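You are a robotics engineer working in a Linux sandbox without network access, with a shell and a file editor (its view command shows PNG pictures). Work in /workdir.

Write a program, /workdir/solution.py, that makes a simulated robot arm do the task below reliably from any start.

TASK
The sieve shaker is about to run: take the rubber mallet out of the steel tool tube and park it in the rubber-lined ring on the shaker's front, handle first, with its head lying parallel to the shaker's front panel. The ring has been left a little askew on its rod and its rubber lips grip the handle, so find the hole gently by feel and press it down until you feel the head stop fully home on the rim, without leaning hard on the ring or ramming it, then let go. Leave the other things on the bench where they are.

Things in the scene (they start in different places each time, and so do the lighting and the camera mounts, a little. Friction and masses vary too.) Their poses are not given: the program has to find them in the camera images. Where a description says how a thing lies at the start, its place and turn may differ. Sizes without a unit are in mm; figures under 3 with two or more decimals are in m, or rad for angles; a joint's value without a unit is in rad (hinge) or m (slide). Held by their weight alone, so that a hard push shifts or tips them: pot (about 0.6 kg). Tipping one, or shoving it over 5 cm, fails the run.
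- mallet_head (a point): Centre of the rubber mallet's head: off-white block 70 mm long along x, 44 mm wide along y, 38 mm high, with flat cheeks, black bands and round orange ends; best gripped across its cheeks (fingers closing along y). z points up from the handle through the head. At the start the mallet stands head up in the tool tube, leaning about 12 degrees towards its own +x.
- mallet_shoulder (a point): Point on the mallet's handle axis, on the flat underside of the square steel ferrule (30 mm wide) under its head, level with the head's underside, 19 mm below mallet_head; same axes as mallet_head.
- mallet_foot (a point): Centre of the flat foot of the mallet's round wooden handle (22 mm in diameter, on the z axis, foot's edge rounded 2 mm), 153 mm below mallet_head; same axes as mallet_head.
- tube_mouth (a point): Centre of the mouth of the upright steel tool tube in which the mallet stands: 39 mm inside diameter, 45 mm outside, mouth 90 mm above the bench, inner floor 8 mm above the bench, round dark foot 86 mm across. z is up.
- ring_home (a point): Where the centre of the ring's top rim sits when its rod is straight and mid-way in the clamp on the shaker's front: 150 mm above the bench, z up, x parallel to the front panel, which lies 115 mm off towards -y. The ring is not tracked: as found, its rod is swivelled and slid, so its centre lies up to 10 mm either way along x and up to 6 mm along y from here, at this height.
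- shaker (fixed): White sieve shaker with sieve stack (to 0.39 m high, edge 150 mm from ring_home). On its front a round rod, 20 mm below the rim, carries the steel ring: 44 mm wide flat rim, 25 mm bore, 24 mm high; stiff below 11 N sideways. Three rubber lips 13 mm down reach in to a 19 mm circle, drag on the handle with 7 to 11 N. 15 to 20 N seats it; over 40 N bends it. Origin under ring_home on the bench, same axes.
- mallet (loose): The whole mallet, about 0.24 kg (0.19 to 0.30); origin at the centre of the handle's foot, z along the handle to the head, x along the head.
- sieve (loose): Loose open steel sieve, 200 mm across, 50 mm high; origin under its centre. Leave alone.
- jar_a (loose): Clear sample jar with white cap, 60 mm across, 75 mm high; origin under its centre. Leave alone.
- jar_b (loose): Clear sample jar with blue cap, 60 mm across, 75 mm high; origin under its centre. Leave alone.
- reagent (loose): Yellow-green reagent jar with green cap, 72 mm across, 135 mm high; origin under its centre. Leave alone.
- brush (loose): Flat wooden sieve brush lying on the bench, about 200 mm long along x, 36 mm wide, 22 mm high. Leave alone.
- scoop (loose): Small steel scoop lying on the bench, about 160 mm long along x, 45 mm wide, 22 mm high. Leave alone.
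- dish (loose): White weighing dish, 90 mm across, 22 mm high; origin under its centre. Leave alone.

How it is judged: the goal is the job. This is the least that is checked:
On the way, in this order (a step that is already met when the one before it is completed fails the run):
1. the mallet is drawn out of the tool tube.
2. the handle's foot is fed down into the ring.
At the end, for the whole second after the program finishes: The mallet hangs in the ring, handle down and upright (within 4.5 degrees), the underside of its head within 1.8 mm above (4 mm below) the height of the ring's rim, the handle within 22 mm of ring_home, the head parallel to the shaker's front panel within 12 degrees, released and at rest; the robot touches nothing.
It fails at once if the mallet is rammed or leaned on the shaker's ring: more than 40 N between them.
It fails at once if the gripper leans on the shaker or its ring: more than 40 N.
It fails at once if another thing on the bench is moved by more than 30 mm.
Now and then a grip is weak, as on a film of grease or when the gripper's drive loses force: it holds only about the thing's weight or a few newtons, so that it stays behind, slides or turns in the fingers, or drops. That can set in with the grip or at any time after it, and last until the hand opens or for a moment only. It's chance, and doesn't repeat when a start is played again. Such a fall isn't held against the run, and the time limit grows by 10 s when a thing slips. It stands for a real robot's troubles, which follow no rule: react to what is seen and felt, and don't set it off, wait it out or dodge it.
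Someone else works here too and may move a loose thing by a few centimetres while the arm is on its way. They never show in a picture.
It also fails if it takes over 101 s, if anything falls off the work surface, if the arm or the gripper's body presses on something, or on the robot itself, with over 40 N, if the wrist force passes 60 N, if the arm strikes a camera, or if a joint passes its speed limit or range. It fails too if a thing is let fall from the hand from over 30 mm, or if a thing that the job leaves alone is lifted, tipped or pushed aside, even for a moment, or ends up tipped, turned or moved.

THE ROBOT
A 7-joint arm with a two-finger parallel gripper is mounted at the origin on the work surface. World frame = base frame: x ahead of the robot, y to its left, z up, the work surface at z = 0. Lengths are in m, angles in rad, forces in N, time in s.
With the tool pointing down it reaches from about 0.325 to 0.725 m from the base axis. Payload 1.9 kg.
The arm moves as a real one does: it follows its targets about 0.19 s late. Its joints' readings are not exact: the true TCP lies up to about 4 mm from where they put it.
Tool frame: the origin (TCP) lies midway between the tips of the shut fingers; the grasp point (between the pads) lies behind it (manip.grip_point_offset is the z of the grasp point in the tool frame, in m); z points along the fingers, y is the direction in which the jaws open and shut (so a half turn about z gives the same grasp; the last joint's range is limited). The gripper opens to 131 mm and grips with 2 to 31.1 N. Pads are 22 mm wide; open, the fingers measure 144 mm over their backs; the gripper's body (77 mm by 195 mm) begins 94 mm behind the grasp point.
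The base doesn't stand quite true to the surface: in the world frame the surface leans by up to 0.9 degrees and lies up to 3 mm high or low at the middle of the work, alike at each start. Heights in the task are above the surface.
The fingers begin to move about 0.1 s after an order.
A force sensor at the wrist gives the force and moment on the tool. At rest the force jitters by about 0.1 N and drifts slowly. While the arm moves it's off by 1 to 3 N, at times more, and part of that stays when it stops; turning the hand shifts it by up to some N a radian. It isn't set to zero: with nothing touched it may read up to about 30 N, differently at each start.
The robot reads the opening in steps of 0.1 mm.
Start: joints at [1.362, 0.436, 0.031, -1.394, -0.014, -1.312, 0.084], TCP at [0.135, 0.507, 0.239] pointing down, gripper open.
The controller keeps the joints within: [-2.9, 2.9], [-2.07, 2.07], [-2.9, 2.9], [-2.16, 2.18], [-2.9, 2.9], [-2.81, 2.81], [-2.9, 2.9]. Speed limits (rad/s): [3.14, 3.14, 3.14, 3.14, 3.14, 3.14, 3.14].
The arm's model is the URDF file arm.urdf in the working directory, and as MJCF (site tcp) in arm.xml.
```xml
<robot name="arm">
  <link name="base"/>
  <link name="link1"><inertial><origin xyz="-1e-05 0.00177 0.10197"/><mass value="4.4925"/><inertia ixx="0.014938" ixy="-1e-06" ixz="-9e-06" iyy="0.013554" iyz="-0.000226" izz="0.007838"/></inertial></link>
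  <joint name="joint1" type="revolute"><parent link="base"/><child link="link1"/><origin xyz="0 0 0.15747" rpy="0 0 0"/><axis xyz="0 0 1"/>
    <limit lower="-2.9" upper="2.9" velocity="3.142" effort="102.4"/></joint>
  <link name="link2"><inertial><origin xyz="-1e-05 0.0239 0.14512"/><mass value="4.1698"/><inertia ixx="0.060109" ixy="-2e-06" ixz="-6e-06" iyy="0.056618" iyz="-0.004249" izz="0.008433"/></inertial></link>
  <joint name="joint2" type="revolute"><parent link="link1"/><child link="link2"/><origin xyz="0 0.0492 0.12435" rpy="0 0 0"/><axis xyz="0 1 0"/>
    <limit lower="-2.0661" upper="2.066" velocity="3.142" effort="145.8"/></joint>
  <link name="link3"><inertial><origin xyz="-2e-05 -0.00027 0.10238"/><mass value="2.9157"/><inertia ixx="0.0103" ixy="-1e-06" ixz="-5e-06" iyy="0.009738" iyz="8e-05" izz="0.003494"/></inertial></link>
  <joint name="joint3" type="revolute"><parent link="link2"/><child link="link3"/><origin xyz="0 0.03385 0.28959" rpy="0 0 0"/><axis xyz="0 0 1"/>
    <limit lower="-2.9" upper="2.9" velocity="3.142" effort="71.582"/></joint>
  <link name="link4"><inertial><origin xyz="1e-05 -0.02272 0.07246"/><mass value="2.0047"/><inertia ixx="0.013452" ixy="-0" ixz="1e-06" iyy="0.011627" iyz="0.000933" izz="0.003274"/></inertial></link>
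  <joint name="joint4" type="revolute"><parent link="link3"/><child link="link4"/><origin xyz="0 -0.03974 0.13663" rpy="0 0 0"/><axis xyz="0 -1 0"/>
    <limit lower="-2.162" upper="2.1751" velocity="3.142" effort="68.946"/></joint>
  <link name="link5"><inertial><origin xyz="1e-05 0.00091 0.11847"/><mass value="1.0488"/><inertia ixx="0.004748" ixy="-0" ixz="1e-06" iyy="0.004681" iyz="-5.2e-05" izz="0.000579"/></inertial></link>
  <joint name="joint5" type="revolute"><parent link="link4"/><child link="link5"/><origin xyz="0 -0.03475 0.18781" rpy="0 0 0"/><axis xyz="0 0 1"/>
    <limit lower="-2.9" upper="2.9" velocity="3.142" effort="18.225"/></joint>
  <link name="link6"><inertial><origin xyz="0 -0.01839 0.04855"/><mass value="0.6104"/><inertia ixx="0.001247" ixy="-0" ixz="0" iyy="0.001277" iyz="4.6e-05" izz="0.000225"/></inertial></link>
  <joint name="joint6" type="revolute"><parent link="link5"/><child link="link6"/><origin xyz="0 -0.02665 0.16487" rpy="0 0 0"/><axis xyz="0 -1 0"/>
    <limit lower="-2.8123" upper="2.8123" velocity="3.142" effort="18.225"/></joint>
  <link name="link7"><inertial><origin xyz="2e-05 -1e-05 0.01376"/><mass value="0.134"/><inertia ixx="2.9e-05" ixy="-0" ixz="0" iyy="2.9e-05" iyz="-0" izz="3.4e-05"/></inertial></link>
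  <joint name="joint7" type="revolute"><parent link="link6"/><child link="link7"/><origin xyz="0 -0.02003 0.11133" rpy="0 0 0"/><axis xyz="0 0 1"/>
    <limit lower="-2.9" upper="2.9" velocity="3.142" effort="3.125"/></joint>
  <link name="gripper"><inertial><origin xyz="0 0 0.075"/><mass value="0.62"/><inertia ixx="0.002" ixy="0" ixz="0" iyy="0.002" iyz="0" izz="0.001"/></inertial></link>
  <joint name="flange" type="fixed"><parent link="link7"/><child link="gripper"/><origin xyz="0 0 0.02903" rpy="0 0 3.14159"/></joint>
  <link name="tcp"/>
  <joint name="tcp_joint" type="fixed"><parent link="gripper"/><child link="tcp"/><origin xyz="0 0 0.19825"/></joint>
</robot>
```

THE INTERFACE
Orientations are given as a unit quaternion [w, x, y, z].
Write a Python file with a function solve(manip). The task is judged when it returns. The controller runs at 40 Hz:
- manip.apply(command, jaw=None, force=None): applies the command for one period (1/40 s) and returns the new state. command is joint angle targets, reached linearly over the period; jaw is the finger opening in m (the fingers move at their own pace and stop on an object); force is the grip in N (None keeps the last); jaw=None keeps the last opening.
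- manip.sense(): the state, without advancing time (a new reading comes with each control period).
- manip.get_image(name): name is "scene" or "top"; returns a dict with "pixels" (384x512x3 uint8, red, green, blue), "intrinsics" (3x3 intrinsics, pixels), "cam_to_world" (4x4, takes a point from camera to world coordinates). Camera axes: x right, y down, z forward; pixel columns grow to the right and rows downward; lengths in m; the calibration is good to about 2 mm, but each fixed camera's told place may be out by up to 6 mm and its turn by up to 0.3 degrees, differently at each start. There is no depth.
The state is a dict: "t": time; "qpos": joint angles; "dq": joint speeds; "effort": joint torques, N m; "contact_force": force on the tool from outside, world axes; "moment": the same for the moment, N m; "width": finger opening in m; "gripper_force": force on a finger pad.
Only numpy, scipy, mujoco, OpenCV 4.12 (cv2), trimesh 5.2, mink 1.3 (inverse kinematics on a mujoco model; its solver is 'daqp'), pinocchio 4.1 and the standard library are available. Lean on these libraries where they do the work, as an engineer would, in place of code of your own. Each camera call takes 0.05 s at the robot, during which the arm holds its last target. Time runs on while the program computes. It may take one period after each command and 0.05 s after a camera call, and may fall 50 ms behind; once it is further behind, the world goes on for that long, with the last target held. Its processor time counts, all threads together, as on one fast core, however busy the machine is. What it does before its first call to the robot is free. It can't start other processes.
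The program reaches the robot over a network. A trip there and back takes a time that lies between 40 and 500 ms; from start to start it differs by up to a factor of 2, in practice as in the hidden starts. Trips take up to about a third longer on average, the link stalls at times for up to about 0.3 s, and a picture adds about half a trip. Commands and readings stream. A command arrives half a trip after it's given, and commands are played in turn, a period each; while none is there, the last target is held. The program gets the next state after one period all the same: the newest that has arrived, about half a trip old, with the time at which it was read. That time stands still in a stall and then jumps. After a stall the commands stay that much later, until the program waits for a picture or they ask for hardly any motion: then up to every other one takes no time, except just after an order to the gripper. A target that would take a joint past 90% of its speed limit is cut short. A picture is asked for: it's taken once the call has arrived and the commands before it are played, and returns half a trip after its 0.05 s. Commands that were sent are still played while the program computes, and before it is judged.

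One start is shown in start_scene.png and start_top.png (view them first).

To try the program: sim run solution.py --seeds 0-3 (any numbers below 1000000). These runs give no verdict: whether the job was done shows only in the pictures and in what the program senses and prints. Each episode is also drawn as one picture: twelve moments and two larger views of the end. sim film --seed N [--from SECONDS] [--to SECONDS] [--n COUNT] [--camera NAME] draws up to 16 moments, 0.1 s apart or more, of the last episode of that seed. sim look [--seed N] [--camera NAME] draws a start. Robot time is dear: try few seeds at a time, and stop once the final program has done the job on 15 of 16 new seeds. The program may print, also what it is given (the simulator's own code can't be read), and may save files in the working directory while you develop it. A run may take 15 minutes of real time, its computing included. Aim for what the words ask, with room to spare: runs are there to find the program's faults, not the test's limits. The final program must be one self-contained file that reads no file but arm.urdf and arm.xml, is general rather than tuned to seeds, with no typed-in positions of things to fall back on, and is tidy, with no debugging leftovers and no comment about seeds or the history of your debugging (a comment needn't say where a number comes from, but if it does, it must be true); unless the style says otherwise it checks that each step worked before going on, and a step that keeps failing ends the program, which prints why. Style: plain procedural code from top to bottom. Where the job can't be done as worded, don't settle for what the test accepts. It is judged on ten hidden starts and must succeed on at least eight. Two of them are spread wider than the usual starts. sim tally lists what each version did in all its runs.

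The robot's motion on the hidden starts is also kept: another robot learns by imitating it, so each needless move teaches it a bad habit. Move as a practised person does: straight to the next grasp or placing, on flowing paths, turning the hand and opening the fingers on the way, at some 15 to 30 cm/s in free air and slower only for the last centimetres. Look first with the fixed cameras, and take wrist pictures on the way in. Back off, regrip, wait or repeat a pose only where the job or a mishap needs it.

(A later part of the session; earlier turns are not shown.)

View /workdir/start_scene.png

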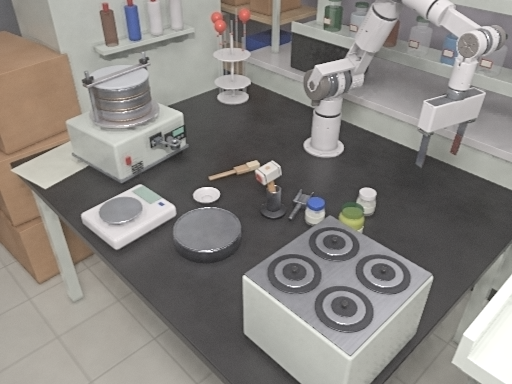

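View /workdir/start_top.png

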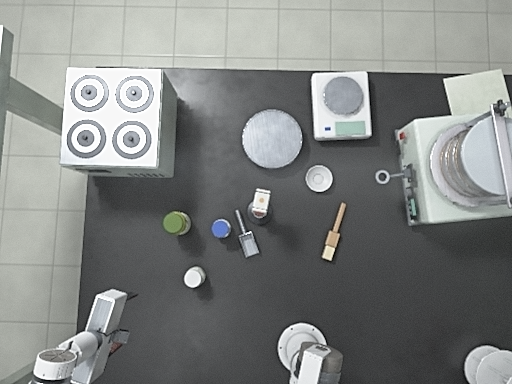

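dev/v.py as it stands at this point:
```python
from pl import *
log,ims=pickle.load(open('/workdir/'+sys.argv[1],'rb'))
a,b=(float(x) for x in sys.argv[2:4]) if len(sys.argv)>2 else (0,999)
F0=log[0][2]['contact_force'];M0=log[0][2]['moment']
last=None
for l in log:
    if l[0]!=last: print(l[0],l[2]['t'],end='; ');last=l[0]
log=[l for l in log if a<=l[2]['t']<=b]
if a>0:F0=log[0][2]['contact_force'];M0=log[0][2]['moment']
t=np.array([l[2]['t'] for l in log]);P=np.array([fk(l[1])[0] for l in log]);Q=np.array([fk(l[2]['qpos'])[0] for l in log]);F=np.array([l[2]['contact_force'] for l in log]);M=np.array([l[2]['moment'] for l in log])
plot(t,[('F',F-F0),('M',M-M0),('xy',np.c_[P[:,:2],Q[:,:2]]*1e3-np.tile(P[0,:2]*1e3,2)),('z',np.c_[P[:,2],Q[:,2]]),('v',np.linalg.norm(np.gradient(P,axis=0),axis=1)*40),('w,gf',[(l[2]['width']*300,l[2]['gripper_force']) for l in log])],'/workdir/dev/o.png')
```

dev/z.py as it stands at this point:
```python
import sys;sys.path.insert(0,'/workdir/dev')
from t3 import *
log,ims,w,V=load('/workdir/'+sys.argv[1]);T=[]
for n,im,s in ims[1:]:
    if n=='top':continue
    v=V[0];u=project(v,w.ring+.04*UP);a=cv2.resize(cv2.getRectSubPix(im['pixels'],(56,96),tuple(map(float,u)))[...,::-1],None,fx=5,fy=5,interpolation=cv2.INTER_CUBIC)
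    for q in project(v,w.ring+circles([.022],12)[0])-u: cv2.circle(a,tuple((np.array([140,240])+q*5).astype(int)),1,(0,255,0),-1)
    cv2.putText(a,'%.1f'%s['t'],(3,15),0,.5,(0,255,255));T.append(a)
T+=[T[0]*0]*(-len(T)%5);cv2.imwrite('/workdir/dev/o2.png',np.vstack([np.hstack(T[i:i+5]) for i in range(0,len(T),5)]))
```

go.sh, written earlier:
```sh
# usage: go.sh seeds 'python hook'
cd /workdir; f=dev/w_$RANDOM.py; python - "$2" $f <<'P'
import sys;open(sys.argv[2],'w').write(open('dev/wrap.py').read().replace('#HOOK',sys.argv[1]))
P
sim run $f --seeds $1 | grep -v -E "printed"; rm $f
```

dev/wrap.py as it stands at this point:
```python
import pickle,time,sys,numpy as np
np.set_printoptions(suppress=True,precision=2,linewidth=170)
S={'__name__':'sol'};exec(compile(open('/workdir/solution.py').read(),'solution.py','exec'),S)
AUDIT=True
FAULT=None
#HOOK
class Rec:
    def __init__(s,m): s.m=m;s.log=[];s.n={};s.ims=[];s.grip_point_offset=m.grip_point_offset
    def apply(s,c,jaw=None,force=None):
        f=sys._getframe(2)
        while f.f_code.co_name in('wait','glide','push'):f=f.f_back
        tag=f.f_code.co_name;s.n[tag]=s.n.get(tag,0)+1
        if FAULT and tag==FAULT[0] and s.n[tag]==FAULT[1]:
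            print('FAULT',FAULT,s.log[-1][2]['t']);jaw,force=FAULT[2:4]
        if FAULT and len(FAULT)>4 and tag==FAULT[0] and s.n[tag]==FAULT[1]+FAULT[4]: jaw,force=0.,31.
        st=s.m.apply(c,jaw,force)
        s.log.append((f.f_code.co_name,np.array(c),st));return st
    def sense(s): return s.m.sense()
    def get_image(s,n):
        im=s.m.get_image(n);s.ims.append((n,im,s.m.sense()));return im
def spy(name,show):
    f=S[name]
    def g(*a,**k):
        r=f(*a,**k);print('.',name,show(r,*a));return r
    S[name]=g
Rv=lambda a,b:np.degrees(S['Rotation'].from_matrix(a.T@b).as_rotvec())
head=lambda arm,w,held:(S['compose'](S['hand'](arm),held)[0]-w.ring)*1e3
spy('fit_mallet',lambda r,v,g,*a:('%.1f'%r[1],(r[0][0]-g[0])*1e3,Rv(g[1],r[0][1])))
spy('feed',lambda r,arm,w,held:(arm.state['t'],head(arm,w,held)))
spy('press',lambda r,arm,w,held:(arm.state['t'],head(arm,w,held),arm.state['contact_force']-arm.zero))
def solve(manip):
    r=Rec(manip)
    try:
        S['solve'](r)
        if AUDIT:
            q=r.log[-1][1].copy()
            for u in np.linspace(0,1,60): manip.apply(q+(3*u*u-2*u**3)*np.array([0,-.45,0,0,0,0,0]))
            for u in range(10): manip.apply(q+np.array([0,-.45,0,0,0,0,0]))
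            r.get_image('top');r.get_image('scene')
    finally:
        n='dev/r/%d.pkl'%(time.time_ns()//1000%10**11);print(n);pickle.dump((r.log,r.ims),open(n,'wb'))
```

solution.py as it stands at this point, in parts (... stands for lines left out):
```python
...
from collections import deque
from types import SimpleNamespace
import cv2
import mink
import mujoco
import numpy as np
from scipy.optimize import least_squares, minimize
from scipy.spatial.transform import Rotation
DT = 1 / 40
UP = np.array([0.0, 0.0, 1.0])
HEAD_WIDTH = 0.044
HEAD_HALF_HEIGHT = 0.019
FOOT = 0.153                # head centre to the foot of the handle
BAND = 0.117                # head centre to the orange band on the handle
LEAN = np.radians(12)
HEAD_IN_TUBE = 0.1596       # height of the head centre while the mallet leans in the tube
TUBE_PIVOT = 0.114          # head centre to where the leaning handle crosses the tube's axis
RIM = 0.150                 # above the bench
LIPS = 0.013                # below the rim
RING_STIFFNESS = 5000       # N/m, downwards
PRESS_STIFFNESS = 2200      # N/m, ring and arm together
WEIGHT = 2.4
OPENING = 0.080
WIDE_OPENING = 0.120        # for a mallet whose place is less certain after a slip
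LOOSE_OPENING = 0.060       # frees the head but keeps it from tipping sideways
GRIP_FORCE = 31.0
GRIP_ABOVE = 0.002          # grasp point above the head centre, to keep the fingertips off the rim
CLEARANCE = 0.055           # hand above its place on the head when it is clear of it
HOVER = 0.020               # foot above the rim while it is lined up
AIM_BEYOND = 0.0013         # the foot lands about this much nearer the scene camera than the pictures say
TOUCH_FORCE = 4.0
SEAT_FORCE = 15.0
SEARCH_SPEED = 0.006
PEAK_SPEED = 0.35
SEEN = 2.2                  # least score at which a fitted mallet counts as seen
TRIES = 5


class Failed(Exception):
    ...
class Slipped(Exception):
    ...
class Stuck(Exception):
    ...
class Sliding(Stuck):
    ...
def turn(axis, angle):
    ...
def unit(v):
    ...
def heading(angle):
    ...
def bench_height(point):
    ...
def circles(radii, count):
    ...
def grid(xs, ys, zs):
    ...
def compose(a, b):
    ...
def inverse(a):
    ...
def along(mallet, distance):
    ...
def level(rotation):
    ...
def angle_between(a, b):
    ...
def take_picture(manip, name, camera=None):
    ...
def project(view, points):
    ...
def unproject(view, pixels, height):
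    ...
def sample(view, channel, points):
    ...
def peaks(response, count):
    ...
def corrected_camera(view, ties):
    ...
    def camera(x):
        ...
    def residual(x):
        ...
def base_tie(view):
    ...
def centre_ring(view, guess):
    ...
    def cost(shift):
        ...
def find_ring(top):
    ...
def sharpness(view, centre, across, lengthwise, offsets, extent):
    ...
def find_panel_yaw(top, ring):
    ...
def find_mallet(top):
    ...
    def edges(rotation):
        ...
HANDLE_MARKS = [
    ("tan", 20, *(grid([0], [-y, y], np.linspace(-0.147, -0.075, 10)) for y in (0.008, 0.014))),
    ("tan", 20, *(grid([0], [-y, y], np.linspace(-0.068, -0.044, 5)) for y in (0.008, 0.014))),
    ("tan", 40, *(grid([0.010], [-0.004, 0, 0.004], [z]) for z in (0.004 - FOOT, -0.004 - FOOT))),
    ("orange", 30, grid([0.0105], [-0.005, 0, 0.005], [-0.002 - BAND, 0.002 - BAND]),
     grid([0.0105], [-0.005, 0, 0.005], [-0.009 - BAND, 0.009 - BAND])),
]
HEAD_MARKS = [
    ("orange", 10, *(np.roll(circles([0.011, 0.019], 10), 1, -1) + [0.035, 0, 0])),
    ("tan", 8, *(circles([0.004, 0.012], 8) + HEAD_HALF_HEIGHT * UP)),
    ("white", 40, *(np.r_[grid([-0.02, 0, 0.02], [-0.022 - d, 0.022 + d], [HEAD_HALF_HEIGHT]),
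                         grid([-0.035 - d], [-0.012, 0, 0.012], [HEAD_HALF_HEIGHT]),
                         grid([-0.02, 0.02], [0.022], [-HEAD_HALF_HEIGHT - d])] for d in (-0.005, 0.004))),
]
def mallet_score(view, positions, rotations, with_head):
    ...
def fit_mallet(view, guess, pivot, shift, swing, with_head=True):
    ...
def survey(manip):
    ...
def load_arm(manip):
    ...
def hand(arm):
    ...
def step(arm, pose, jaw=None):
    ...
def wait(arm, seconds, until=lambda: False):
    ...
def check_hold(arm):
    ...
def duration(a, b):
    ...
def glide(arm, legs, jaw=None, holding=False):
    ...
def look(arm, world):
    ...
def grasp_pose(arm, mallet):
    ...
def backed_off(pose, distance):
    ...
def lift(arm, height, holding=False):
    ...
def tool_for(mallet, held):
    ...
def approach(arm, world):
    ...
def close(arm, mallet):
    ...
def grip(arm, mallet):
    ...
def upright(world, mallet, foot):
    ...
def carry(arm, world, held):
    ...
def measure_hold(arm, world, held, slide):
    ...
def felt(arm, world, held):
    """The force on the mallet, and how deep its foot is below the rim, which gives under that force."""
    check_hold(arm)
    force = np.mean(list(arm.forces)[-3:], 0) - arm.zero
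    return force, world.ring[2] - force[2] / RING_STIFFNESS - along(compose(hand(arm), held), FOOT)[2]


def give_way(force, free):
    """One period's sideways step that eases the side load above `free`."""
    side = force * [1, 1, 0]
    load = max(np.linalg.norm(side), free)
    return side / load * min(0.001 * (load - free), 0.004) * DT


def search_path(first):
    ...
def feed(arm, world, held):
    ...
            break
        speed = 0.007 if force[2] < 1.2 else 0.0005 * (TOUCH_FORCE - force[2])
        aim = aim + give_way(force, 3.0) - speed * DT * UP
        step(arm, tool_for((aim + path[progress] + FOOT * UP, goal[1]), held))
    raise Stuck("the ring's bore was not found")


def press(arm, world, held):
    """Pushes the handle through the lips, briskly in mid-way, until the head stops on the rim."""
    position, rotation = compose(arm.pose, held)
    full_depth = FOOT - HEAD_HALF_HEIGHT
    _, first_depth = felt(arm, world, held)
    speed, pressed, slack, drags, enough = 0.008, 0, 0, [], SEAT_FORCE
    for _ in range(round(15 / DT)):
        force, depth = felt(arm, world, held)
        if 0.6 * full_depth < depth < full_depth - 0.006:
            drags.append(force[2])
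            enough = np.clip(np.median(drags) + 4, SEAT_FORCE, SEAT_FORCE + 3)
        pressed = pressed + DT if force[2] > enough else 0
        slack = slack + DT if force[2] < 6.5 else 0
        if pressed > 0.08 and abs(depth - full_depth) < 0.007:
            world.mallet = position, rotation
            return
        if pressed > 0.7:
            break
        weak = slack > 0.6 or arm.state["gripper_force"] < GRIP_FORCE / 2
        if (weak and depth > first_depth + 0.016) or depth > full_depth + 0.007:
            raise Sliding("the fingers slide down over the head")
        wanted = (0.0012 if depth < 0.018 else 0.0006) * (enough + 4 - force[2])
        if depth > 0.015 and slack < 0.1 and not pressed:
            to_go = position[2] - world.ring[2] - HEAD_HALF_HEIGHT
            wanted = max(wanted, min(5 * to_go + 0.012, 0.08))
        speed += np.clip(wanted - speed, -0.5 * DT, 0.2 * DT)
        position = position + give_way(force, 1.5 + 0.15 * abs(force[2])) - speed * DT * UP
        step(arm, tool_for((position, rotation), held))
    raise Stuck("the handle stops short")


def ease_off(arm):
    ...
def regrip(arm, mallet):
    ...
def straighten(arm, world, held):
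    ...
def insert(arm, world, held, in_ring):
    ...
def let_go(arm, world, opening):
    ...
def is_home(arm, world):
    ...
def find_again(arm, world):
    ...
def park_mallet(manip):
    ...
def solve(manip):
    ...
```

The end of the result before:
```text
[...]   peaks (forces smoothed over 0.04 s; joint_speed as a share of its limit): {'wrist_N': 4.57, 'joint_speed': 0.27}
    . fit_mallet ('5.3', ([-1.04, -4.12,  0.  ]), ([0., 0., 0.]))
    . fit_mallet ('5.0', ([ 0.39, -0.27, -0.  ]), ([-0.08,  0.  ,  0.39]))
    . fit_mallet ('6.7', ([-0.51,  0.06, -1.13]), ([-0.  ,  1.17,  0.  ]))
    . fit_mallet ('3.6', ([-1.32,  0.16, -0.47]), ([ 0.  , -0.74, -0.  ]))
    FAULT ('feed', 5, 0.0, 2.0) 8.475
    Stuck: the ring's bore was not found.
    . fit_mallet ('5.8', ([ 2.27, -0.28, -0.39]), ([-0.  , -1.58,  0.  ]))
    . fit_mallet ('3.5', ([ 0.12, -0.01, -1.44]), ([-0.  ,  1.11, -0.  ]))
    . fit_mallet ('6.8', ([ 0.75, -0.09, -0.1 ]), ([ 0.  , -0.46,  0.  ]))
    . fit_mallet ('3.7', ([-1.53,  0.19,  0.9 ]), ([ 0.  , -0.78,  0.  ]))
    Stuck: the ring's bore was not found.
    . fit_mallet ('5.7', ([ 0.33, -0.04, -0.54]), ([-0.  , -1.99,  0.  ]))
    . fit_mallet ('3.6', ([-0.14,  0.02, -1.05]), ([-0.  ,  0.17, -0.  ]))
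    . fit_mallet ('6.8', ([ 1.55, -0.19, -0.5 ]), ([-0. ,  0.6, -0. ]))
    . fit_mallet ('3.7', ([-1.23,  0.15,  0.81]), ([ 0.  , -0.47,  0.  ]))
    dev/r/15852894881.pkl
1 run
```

```bash
cd /workdir/dev; python v.py dev/r/15702660630.pkl 9.5 24; cp o.png o3.png; python v.py dev/r/15852894881.pkl 8.5 30;  python z.py dev/r/15702660630.pkl
```

View /workdir/dev/o3.png

View /workdir/dev/o.png

```text
approach 0.6917; grip 4.3333; close 5.0333; carry 5.5583; measure_hold 8.4167; feed 9.0167; press 13.2667; ease_off 14.9917; measure_hold 15.5417; lift 16.1583; measure_hold 16.75; feed 17.3667; press 21.4417; ease_off 23.1667; measure_hold 23.7; lift 24.3083; measure_hold 24.9083; feed 25.4583; press 29.2583; ease_off 31.0583; measure_hold 31.5917; lift 32.1917; measure_hold 32.7917; feed 33.3417; press 37.4417; ease_off 39.2333; measure_hold 39.7917; lift 40.3333; measure_hold 40.9333; feed 41.475; press 45.725; ease_off 47.5167; measure_hold 48.075; lift 48.625; approach 0.7167; grip 4.1667; close 4.8667; carry 5.4083; measure_hold 7.7667; feed 8.3917; ease_off 44.2; measure_hold 44.7583; lift 45.3167; measure_hold 45.9167; feed 46.4583; ease_off 82.6667; measure_hold 83.2167; lift 83.85; measure_hold 84.45; feed 85.0083;
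```

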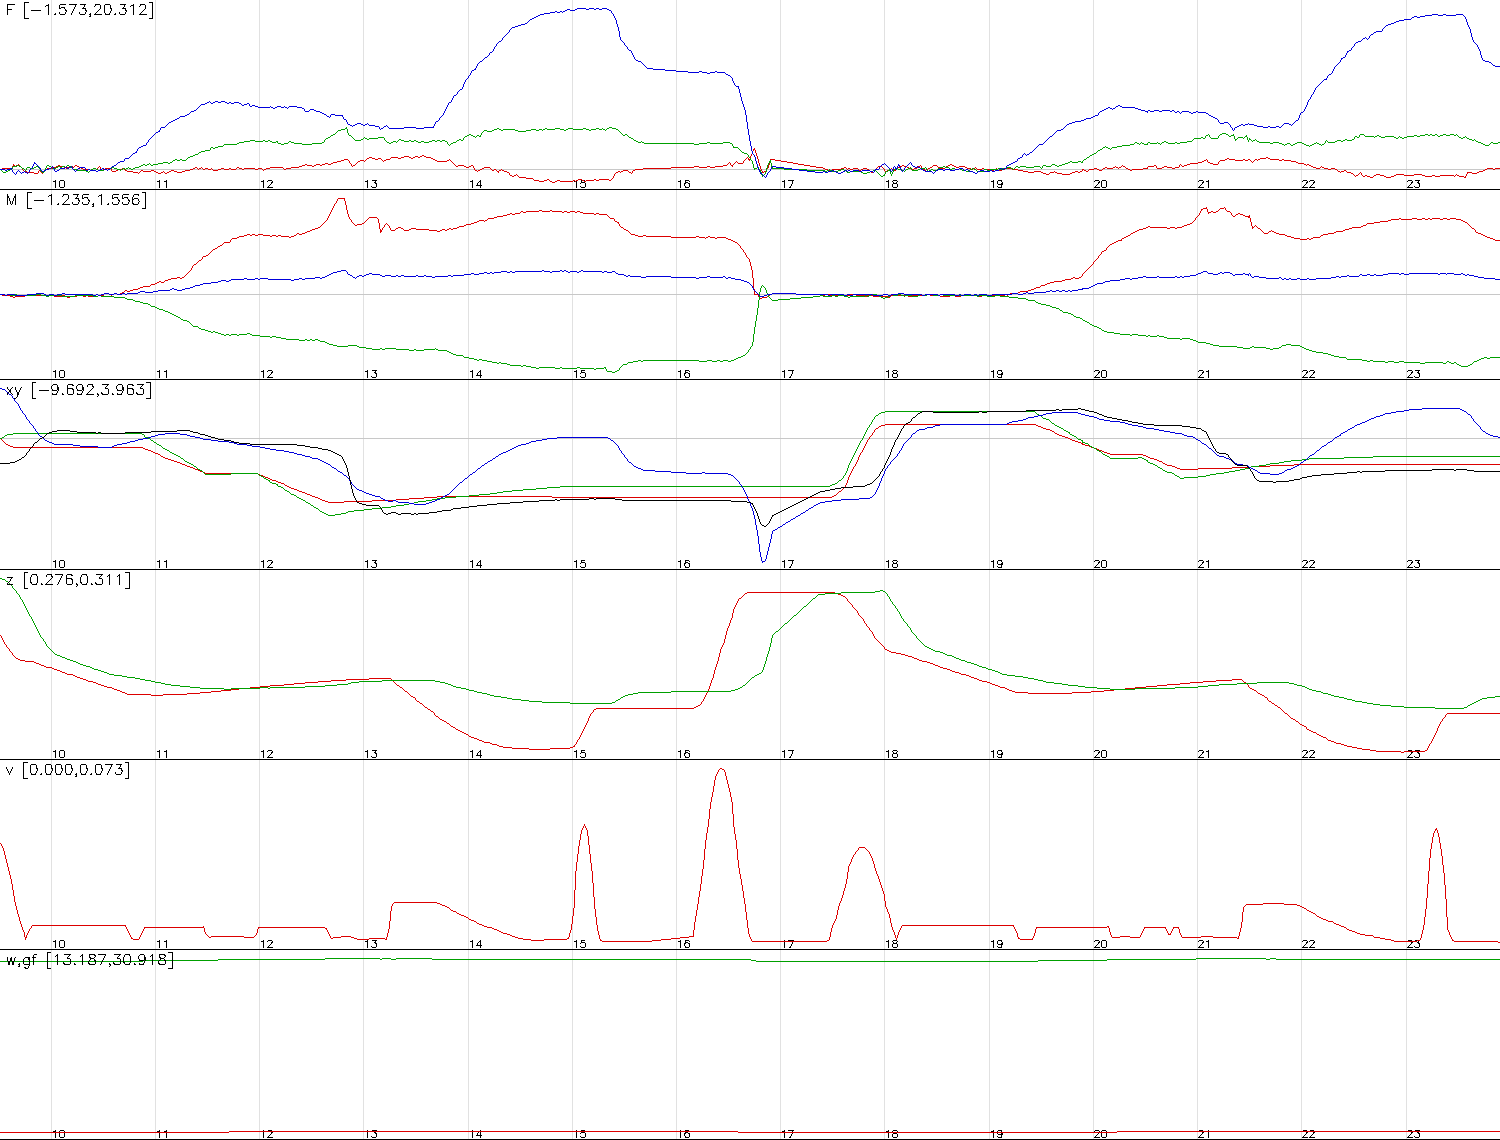

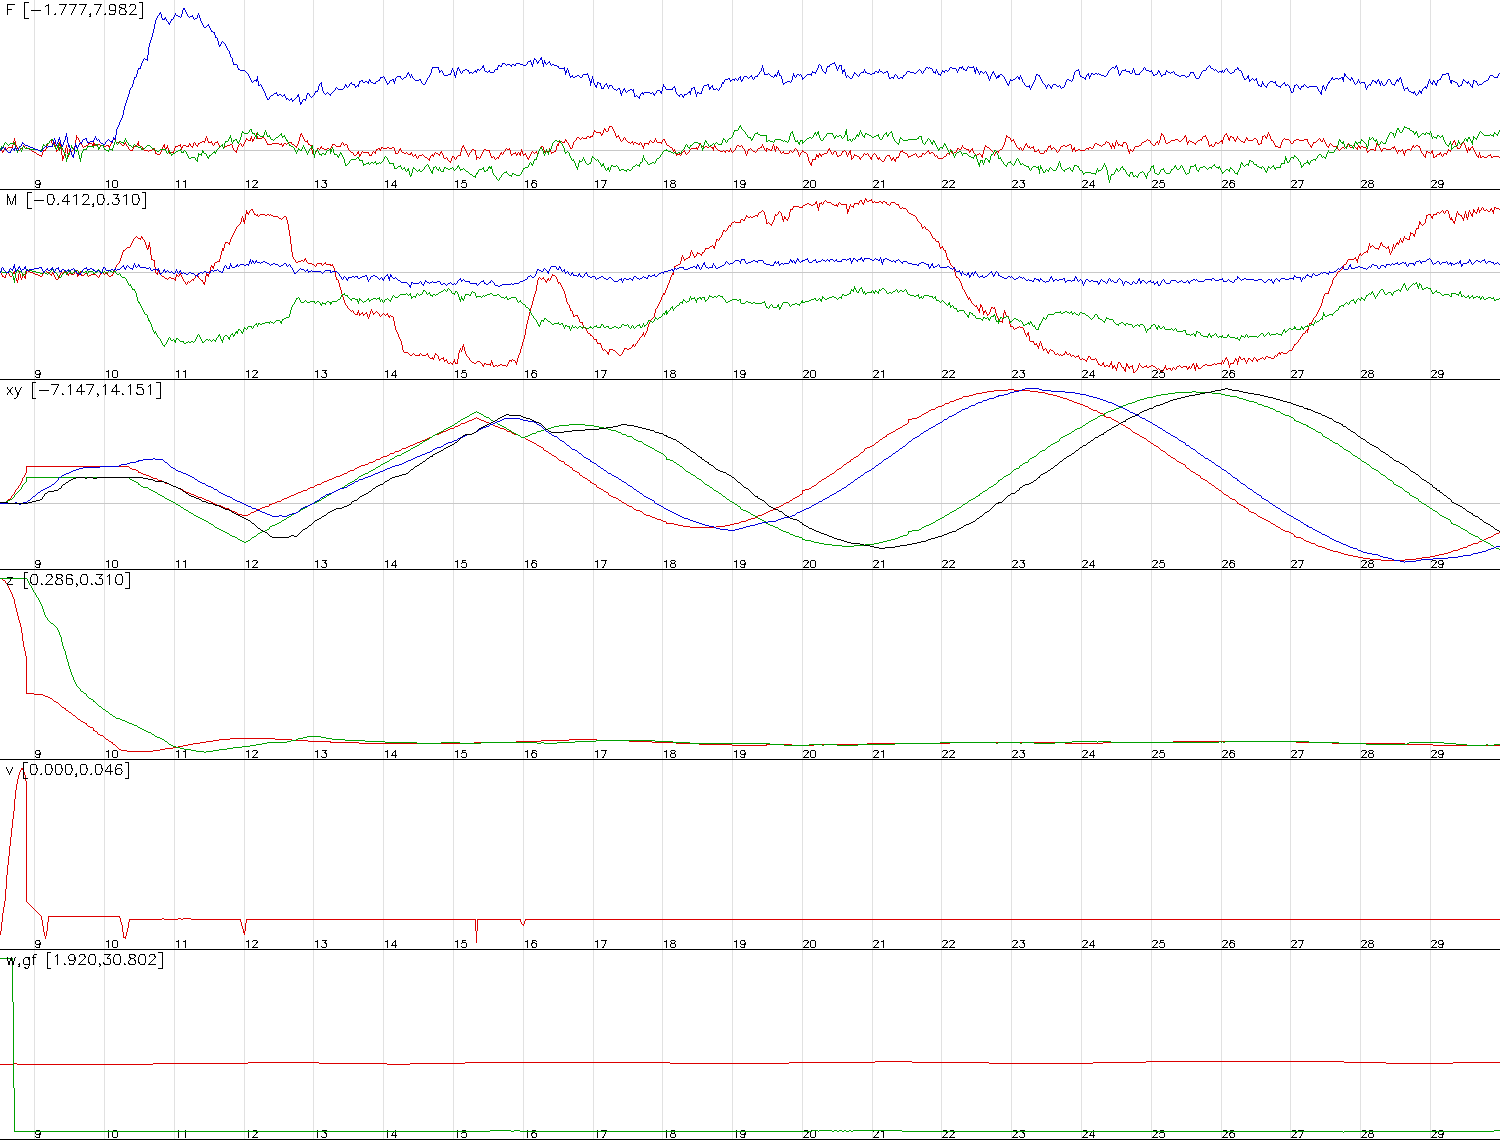

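```bash
cd /workdir; python - <<'E'
s=open('solution.py').read()
def rep(a,b):
    global s
    assert s.count(a)==1,(s.count(a),a);s=s.replace(a,b)
a=s.index('def give_way');b=s.index('def press(')
s=s[:a]+'''def places_to_try(world):
    """A honeycomb of places for the foot, likeliest first: it is least sure along the camera's line of sight."""
    away = unit((world.ring - world.camera[:3, 3]) * [1, 1, 0])
    cells = [(i + j / 2, 0.866 * j) for i in range(-3, 4) for j in range(-2, 3)]
    cells.sort(key=lambda cell: np.hypot(cell[0] - 0.2, 1.6 * cell[1]))
    return [world.ring + (AIM_BEYOND + SEARCH_STEP * a) * away + SEARCH_STEP * b * np.cross(UP, away)
            for a, b in cells[:21]]


def touch(arm, world, held, inside):
    """Lowers the foot gently. Returns the depth at which it rests on the rim, or None once it is `inside`."""
    resting = 0
    while True:
        force, depth = felt(arm, world, held)
        resting = resting + DT if force[2] > TOUCH_FORCE else 0
        if resting > 0.35:
            return depth
        if depth > inside and not resting:
            return None
        step(arm, (arm.pose[0] - (0 if resting else TOUCH_SPEED) * DT * UP, arm.pose[1]))


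def feed(arm, world, held):
    """Feels for the bore with light touches, lifting the foot off the rim between them."""
    wait(arm, 0.1)
    arm.zero = np.mean(list(arm.forces)[-4:], 0)
    mallet = compose(arm.pose, held)

    def foot_at(place, height):
        return tool_for(upright(world, mallet, place + height * UP), held)

    place, *others = places_to_try(world)
    span = duration(arm.pose, foot_at(place, HOVER))
    far_off = np.linalg.norm(along(mallet, FOOT) - place - HOVER * UP) > 0.012
    glide(arm, [(0, span, foot_at(place, HOVER)), (span - 0.2 if far_off else 0, 0.7, foot_at(place, 0.003))],
          holding=True)
    rim = touch(arm, world, held, inside=0.006)
    for other in others:
        if rim is None:
            break
        glide(arm, [(0, 0.3, foot_at(place, 0.004 - rim)), (0.2, 0.35, foot_at(other, 0.004 - rim)),
                    (0.45, 0.25, foot_at(other, 0.002 - rim))], holding=True)
        wait(arm, 0.5, until=lambda: felt(arm, world, held)[0][2] < TOUCH_FORCE)
        place, rim = other, touch(arm, world, held, inside=rim + 0.0045)
    if rim is not None:
        raise Stuck("the ring's bore was not found")


def give_way(force):
    """One period's sideways step that eases any side load beyond what pressing itself brings."""
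    free = 1.5 + 0.15 * abs(force[2])
    load = max(np.linalg.norm(force[:2]), free)
    return force * [1, 1, 0] / load * min(0.001 * (load - free), 0.004) * DT


'''+s[b:]
rep('give_way(force, 1.5 + 0.15 * abs(force[2]))','give_way(force)')
rep('TOUCH_FORCE = 4.0','TOUCH_FORCE = 2.5\nTOUCH_SPEED = 0.007')
rep('SEARCH_SPEED = 0.006','SEARCH_STEP = 0.0045')
rep('= 0.008, 0, 0, [], SEAT_FORCE','= TOUCH_SPEED, 0, 0, [], SEAT_FORCE')
open('solution.py','w').write(s)
s=open('dev/wrap.py').read()
s=s.replace("spy('feed'","spy('touch',lambda r,arm,w,held:(arm.state['t'],r and round(r*1e3,1),head(arm,w,held)))\n#spy('feed'")
open('dev/wrap.py','w').write(s)
E
bash dev/go.sh 26,28 "$(cat dev/lat.txt)"; bash dev/go.sh 29 "FAULT=('feed',5,0.,2.);S['AIM_BEYOND']=-.006"; bash dev/go.sh 6,25 ''
```

```text
seed 26: ran (57.08 s, 0.08 s of it while the program computed)
  peaks (forces smoothed over 0.04 s; joint_speed as a share of its limit): {'wrist_N': 19.54, 'joint_speed': 0.38}
    . fit_mallet ('4.3', ([4.38, 9.87, 0.  ]), ([0., 0., 0.]))
    . fit_mallet ('3.3', ([0.34, 3.92, 0.  ]), ([ 0.13,  0.  , -0.6 ]))
    . fit_mallet ('4.7', ([-2.24, -0.18, -1.78]), ([0.  , 2.57, 0.  ]))
    . fit_mallet ('2.3', ([-2.49, -0.2 , -0.98]), ([ 0. , -0.4, -0. ]))
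    . touch (11.8917, np.float64(1.0), ([  0.31,  -0.89, 150.48]))
    . touch (13.7417, np.float64(0.4), ([ -2.51,  -4.79, 151.37]))
    . touch (15.7333, np.float64(1.1), ([  2.76,   2.95, 150.42]))
    . touch (17.7, np.float64(1.6), ([  2.17,  -5.08, 150.04]))
    . touch (19.3917, np.float64(0.3), ([ -4.83,  -0.83, 151.61]))
    . touch (21.4167, np.float64(1.4), ([  4.7 ,  -1.1 , 150.26]))
    . touch (23.1417, np.float64(0.5), ([ -2.2 ,   3.09, 151.3 ]))
    . touch (24.9833, np.float64(0.0), ([ -4.72,  -8.29, 151.51]))
    . touch (27.0583, np.float64(0.3), ([ -0.23,  -8.75, 151.3 ]))
    . touch (28.9583, np.float64(0.1), ([ -6.85,  -4.15, 151.5 ]))
    . touch (31.1333, np.float64(1.1), ([  7.13,   2.5 , 150.58]))
    . touch (32.9583, np.float64(0.7), ([  0.41,   6.99, 151.16]))
    . touch (34.8667, np.float64(1.0), ([  5.17,   6.49, 150.6 ]))
    . touch (36.7083, np.float64(-0.2), ([ -2.7 , -12.29, 151.69]))
    . touch (38.6833, np.float64(-0.0), ([ -9.25,  -7.97, 151.53]))
    . touch (40.8333, np.float64(1.9), ([  6.62,  -5.21, 149.72]))
    . touch (42.5, np.float64(0.3), ([ -6.69,   3.18, 151.54]))
    . touch (44.4, np.float64(-0.2), ([ -7.12, -12.01, 151.58]))
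    . touch (46.5083, None, ([  3.42,  -8.82, 148.58]))
    . press (51.2167, ([ 7.05, -4.65, 16.97]), ([-2.31,  5.86, 17.47]))
    . fit_mallet ('4.3', ([-0.95, -0.52, -0.21]), ([ 0.79, -1.78, -0.06]))
    The mallet is parked in the ring.
    dev/r/16002001486.pkl
seed 28: ran (49.06 s, 0.08 s of it while the program computed)
  peaks (forces smoothed over 0.04 s; joint_speed as a share of its limit): {'wrist_N': 17.52, 'joint_speed': 0.21}
    . fit_mallet ('5.9', ([-0.74, -1.36,  0.  ]), ([0., 0., 0.]))
    . fit_mallet ('5.8', ([-0.67, -0.52, -0.  ]), ([ 0.4, -0. , -1.9]))
    . fit_mallet ('6.2', ([-2.52,  0.53, -1.62]), ([-0.  , -1.27, -0.  ]))
    . fit_mallet ('2.9', ([ 0.88, -0.19,  1.34]), ([0.  , 0.71, 0.  ]))
    . touch (11.1333, np.float64(0.9), ([  0.55,  -0.89, 150.78]))
    . touch (13.0083, np.float64(0.5), ([ -1.83,  -4.78, 151.  ]))
    . touch (14.9333, np.float64(1.1), ([  2.92,   2.86, 150.6 ]))
    . touch (16.8333, np.float64(1.4), ([  2.59,  -4.98, 150.2 ]))
    . touch (18.5333, np.float64(0.5), ([ -4.25,  -0.74, 151.36]))
    . touch (20.5167, np.float64(1.4), ([  4.99,  -1.18, 150.31]))
    . touch (22.1917, np.float64(0.5), ([ -2.  ,   2.85, 151.35]))
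    . touch (24.1167, np.float64(0.2), ([ -3.99,  -8.3 , 151.22]))
    . touch (26.0417, np.float64(0.4), ([  0.34,  -8.61, 151.22]))
    . touch (27.9667, np.float64(0.3), ([ -6.24,  -4.48, 151.17]))
    . touch (29.9417, np.float64(1.2), ([  7.39,   2.56, 150.5 ]))
    . touch (31.7917, np.float64(1.0), ([  0.81,   6.88, 150.52]))
    . touch (33.6167, np.float64(1.0), ([  5.34,   6.69, 150.71]))
    . touch (35.3833, np.float64(-0.1), ([ -2.22, -12.33, 151.63]))
    . touch (37.3583, np.float64(0.1), ([ -8.6 ,  -8.2 , 151.41]))
    . touch (39.3917, None, ([  5.7 ,  -5.7 , 148.31]))
    . press (43.5167, ([ 6.39, -5.77, 16.14]), ([-7.12,  1.8 , 15.88]))
    . fit_mallet ('5.7', ([-0.55,  0.3 ,  0.56]), ([-0.35, -1.04,  3.84]))
    The mallet is parked in the ring.
    dev/r/15990438362.pkl
2 run
seed 29: ran (45.99 s, 0.2 s of it while the program computed)
  peaks (forces smoothed over 0.04 s; joint_speed as a share of its limit): {'wrist_N': 4.55, 'joint_speed': 0.27}
    . fit_mallet ('5.3', ([-1.04, -4.12,  0.  ]), ([0., 0., 0.]))
    . fit_mallet ('5.0', ([ 0.79, -0.3 , -0.  ]), ([-0.13, -0.  ,  0.63]))
    . fit_mallet ('6.7', ([-0.46,  0.06, -0.68]), ([-0.  ,  0.99,  0.  ]))
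    . fit_mallet ('3.6', ([-1.51,  0.18, -0.75]), ([ 0. , -0.8, -0. ]))
    FAULT ('feed', 5, 0.0, 2.0) 8.35
    . touch (10.5667, np.float64(1.1), ([  4.55,   4.31, 150.63]))
    . touch (12.8, np.float64(4.3), ([  1.67,   0.49, 147.44]))
    . touch (14.45, np.float64(3.1), ([  7.22,   7.77, 148.47]))
    . touch (16.4417, np.float64(4.4), ([  6.38,   0.21, 147.25]))
    . touch (18.6083, np.float64(6.8), ([ -0.03,   4.66, 144.8 ]))
    . touch (20.5917, np.float64(7.9), ([  9.11,   4.04, 143.77]))
    . touch (22.75, np.float64(10.1), ([  2.75,   8.3 , 141.64]))
    . touch (24.8, np.float64(11.6), ([ -0.69,  -2.78, 140.05]))
    . touch (26.9167, np.float64(13.6), ([  3.78,  -3.36, 137.99]))
    . touch (29.1583, np.float64(16.5), ([ -2.72,   1.17, 135.05]))
    . touch (31.1833, np.float64(18.2), ([ 11.65,   7.42, 133.57]))
    . touch (33.2167, np.float64(19.8), ([  5.33,  11.99, 131.91]))
    . touch (35.3, None, ([  8.7 ,  12.16, 128.01]))
    Stuck: the fingers slide down over the head.
    . fit_mallet ('6.5', ([-0.59,  0.07, 19.77]), ([-0.  , -9.85, -0.  ]))
    . fit_mallet ('3.7', ([-0.37,  0.05, -0.45]), ([-0.  , -0.16, -0.  ]))
    Slipped: the fingers are 0 mm apart, not on the head's cheeks.
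    . fit_mallet ('1.5', ([  6.26,   1.15, -61.06]), ([-0.52,  9.86, 28.65]))
    . fit_mallet ('1.8', ([30.91,  9.64, -4.35]), ([-1.04, 14.32, 11.36]))
    Stopped: the mallet is neither in the ring nor in the tube; it has probably fallen on the bench.
    dev/r/16057408362.pkl
1 run
seed 6: ran (21.84 s, 0.13 s of it while the program computed)
  peaks (forces smoothed over 0.04 s; joint_speed as a share of its limit): {'wrist_N': 20.91, 'joint_speed': 0.28}
    . fit_mallet ('4.2', ([3.08, 1.72, 0.  ]), ([0., 0., 0.]))
    . fit_mallet ('3.2', ([-0.25, -2.03,  0.  ]), ([-1.41,  0.  ,  6.65]))
    . fit_mallet ('4.5', ([10.91, -0.85,  4.3 ]), ([0.  , 2.91, 0.  ]))
    . fit_mallet ('2.2', ([-1.55,  0.12,  1.23]), ([ 0.  , -0.63, -0.  ]))
    . touch (11.6417, None, ([ -0.71,  -1.09, 146.85]))
    . press (15.9417, ([ 0.79, -2.18, 16.83]), ([-5.89,  3.38, 18.62]))
    . fit_mallet ('4.5', ([-0.13, -0.11, -0.17]), ([ 0.21, -0.22,  2.5 ]))
    The mallet is parked in the ring.
    dev/r/16086364015.pkl
seed 25: ran (23.55 s, 0.22 s of it while the program computed)
  peaks (forces smoothed over 0.04 s; joint_speed as a share of its limit): {'wrist_N': 17.7, 'joint_speed': 0.38}
    . fit_mallet ('5.2', ([ 0.25, -1.1 ,  0.  ]), ([0., 0., 0.]))
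    . fit_mallet ('4.6', ([1.25, 1.18, 0.  ]), ([ 0.01, -0.  , -0.03]))
    . fit_mallet ('7.0', ([-4.96, -0.7 , -2.7 ]), ([-0.  , -1.37, -0.  ]))
    . fit_mallet ('3.2', ([2.32, 0.33, 2.46]), ([0. , 0.3, 0. ]))
    . touch (11.3, np.float64(1.6), ([  0.03,  -1.16, 150.15]))
    . touch (13.35, None, ([ -3.22,  -4.83, 146.9 ]))
    . press (17.8667, ([-2.36, -5.18, 13.87]), ([-5.16,  3.31, 17.42]))
    . fit_mallet ('6.7', ([0.18, 0.42, 1.55]), ([-0.65,  0.41,  2.27]))
    The mallet is parked in the ring.
    dev/r/16090735065.pkl
2 run
```

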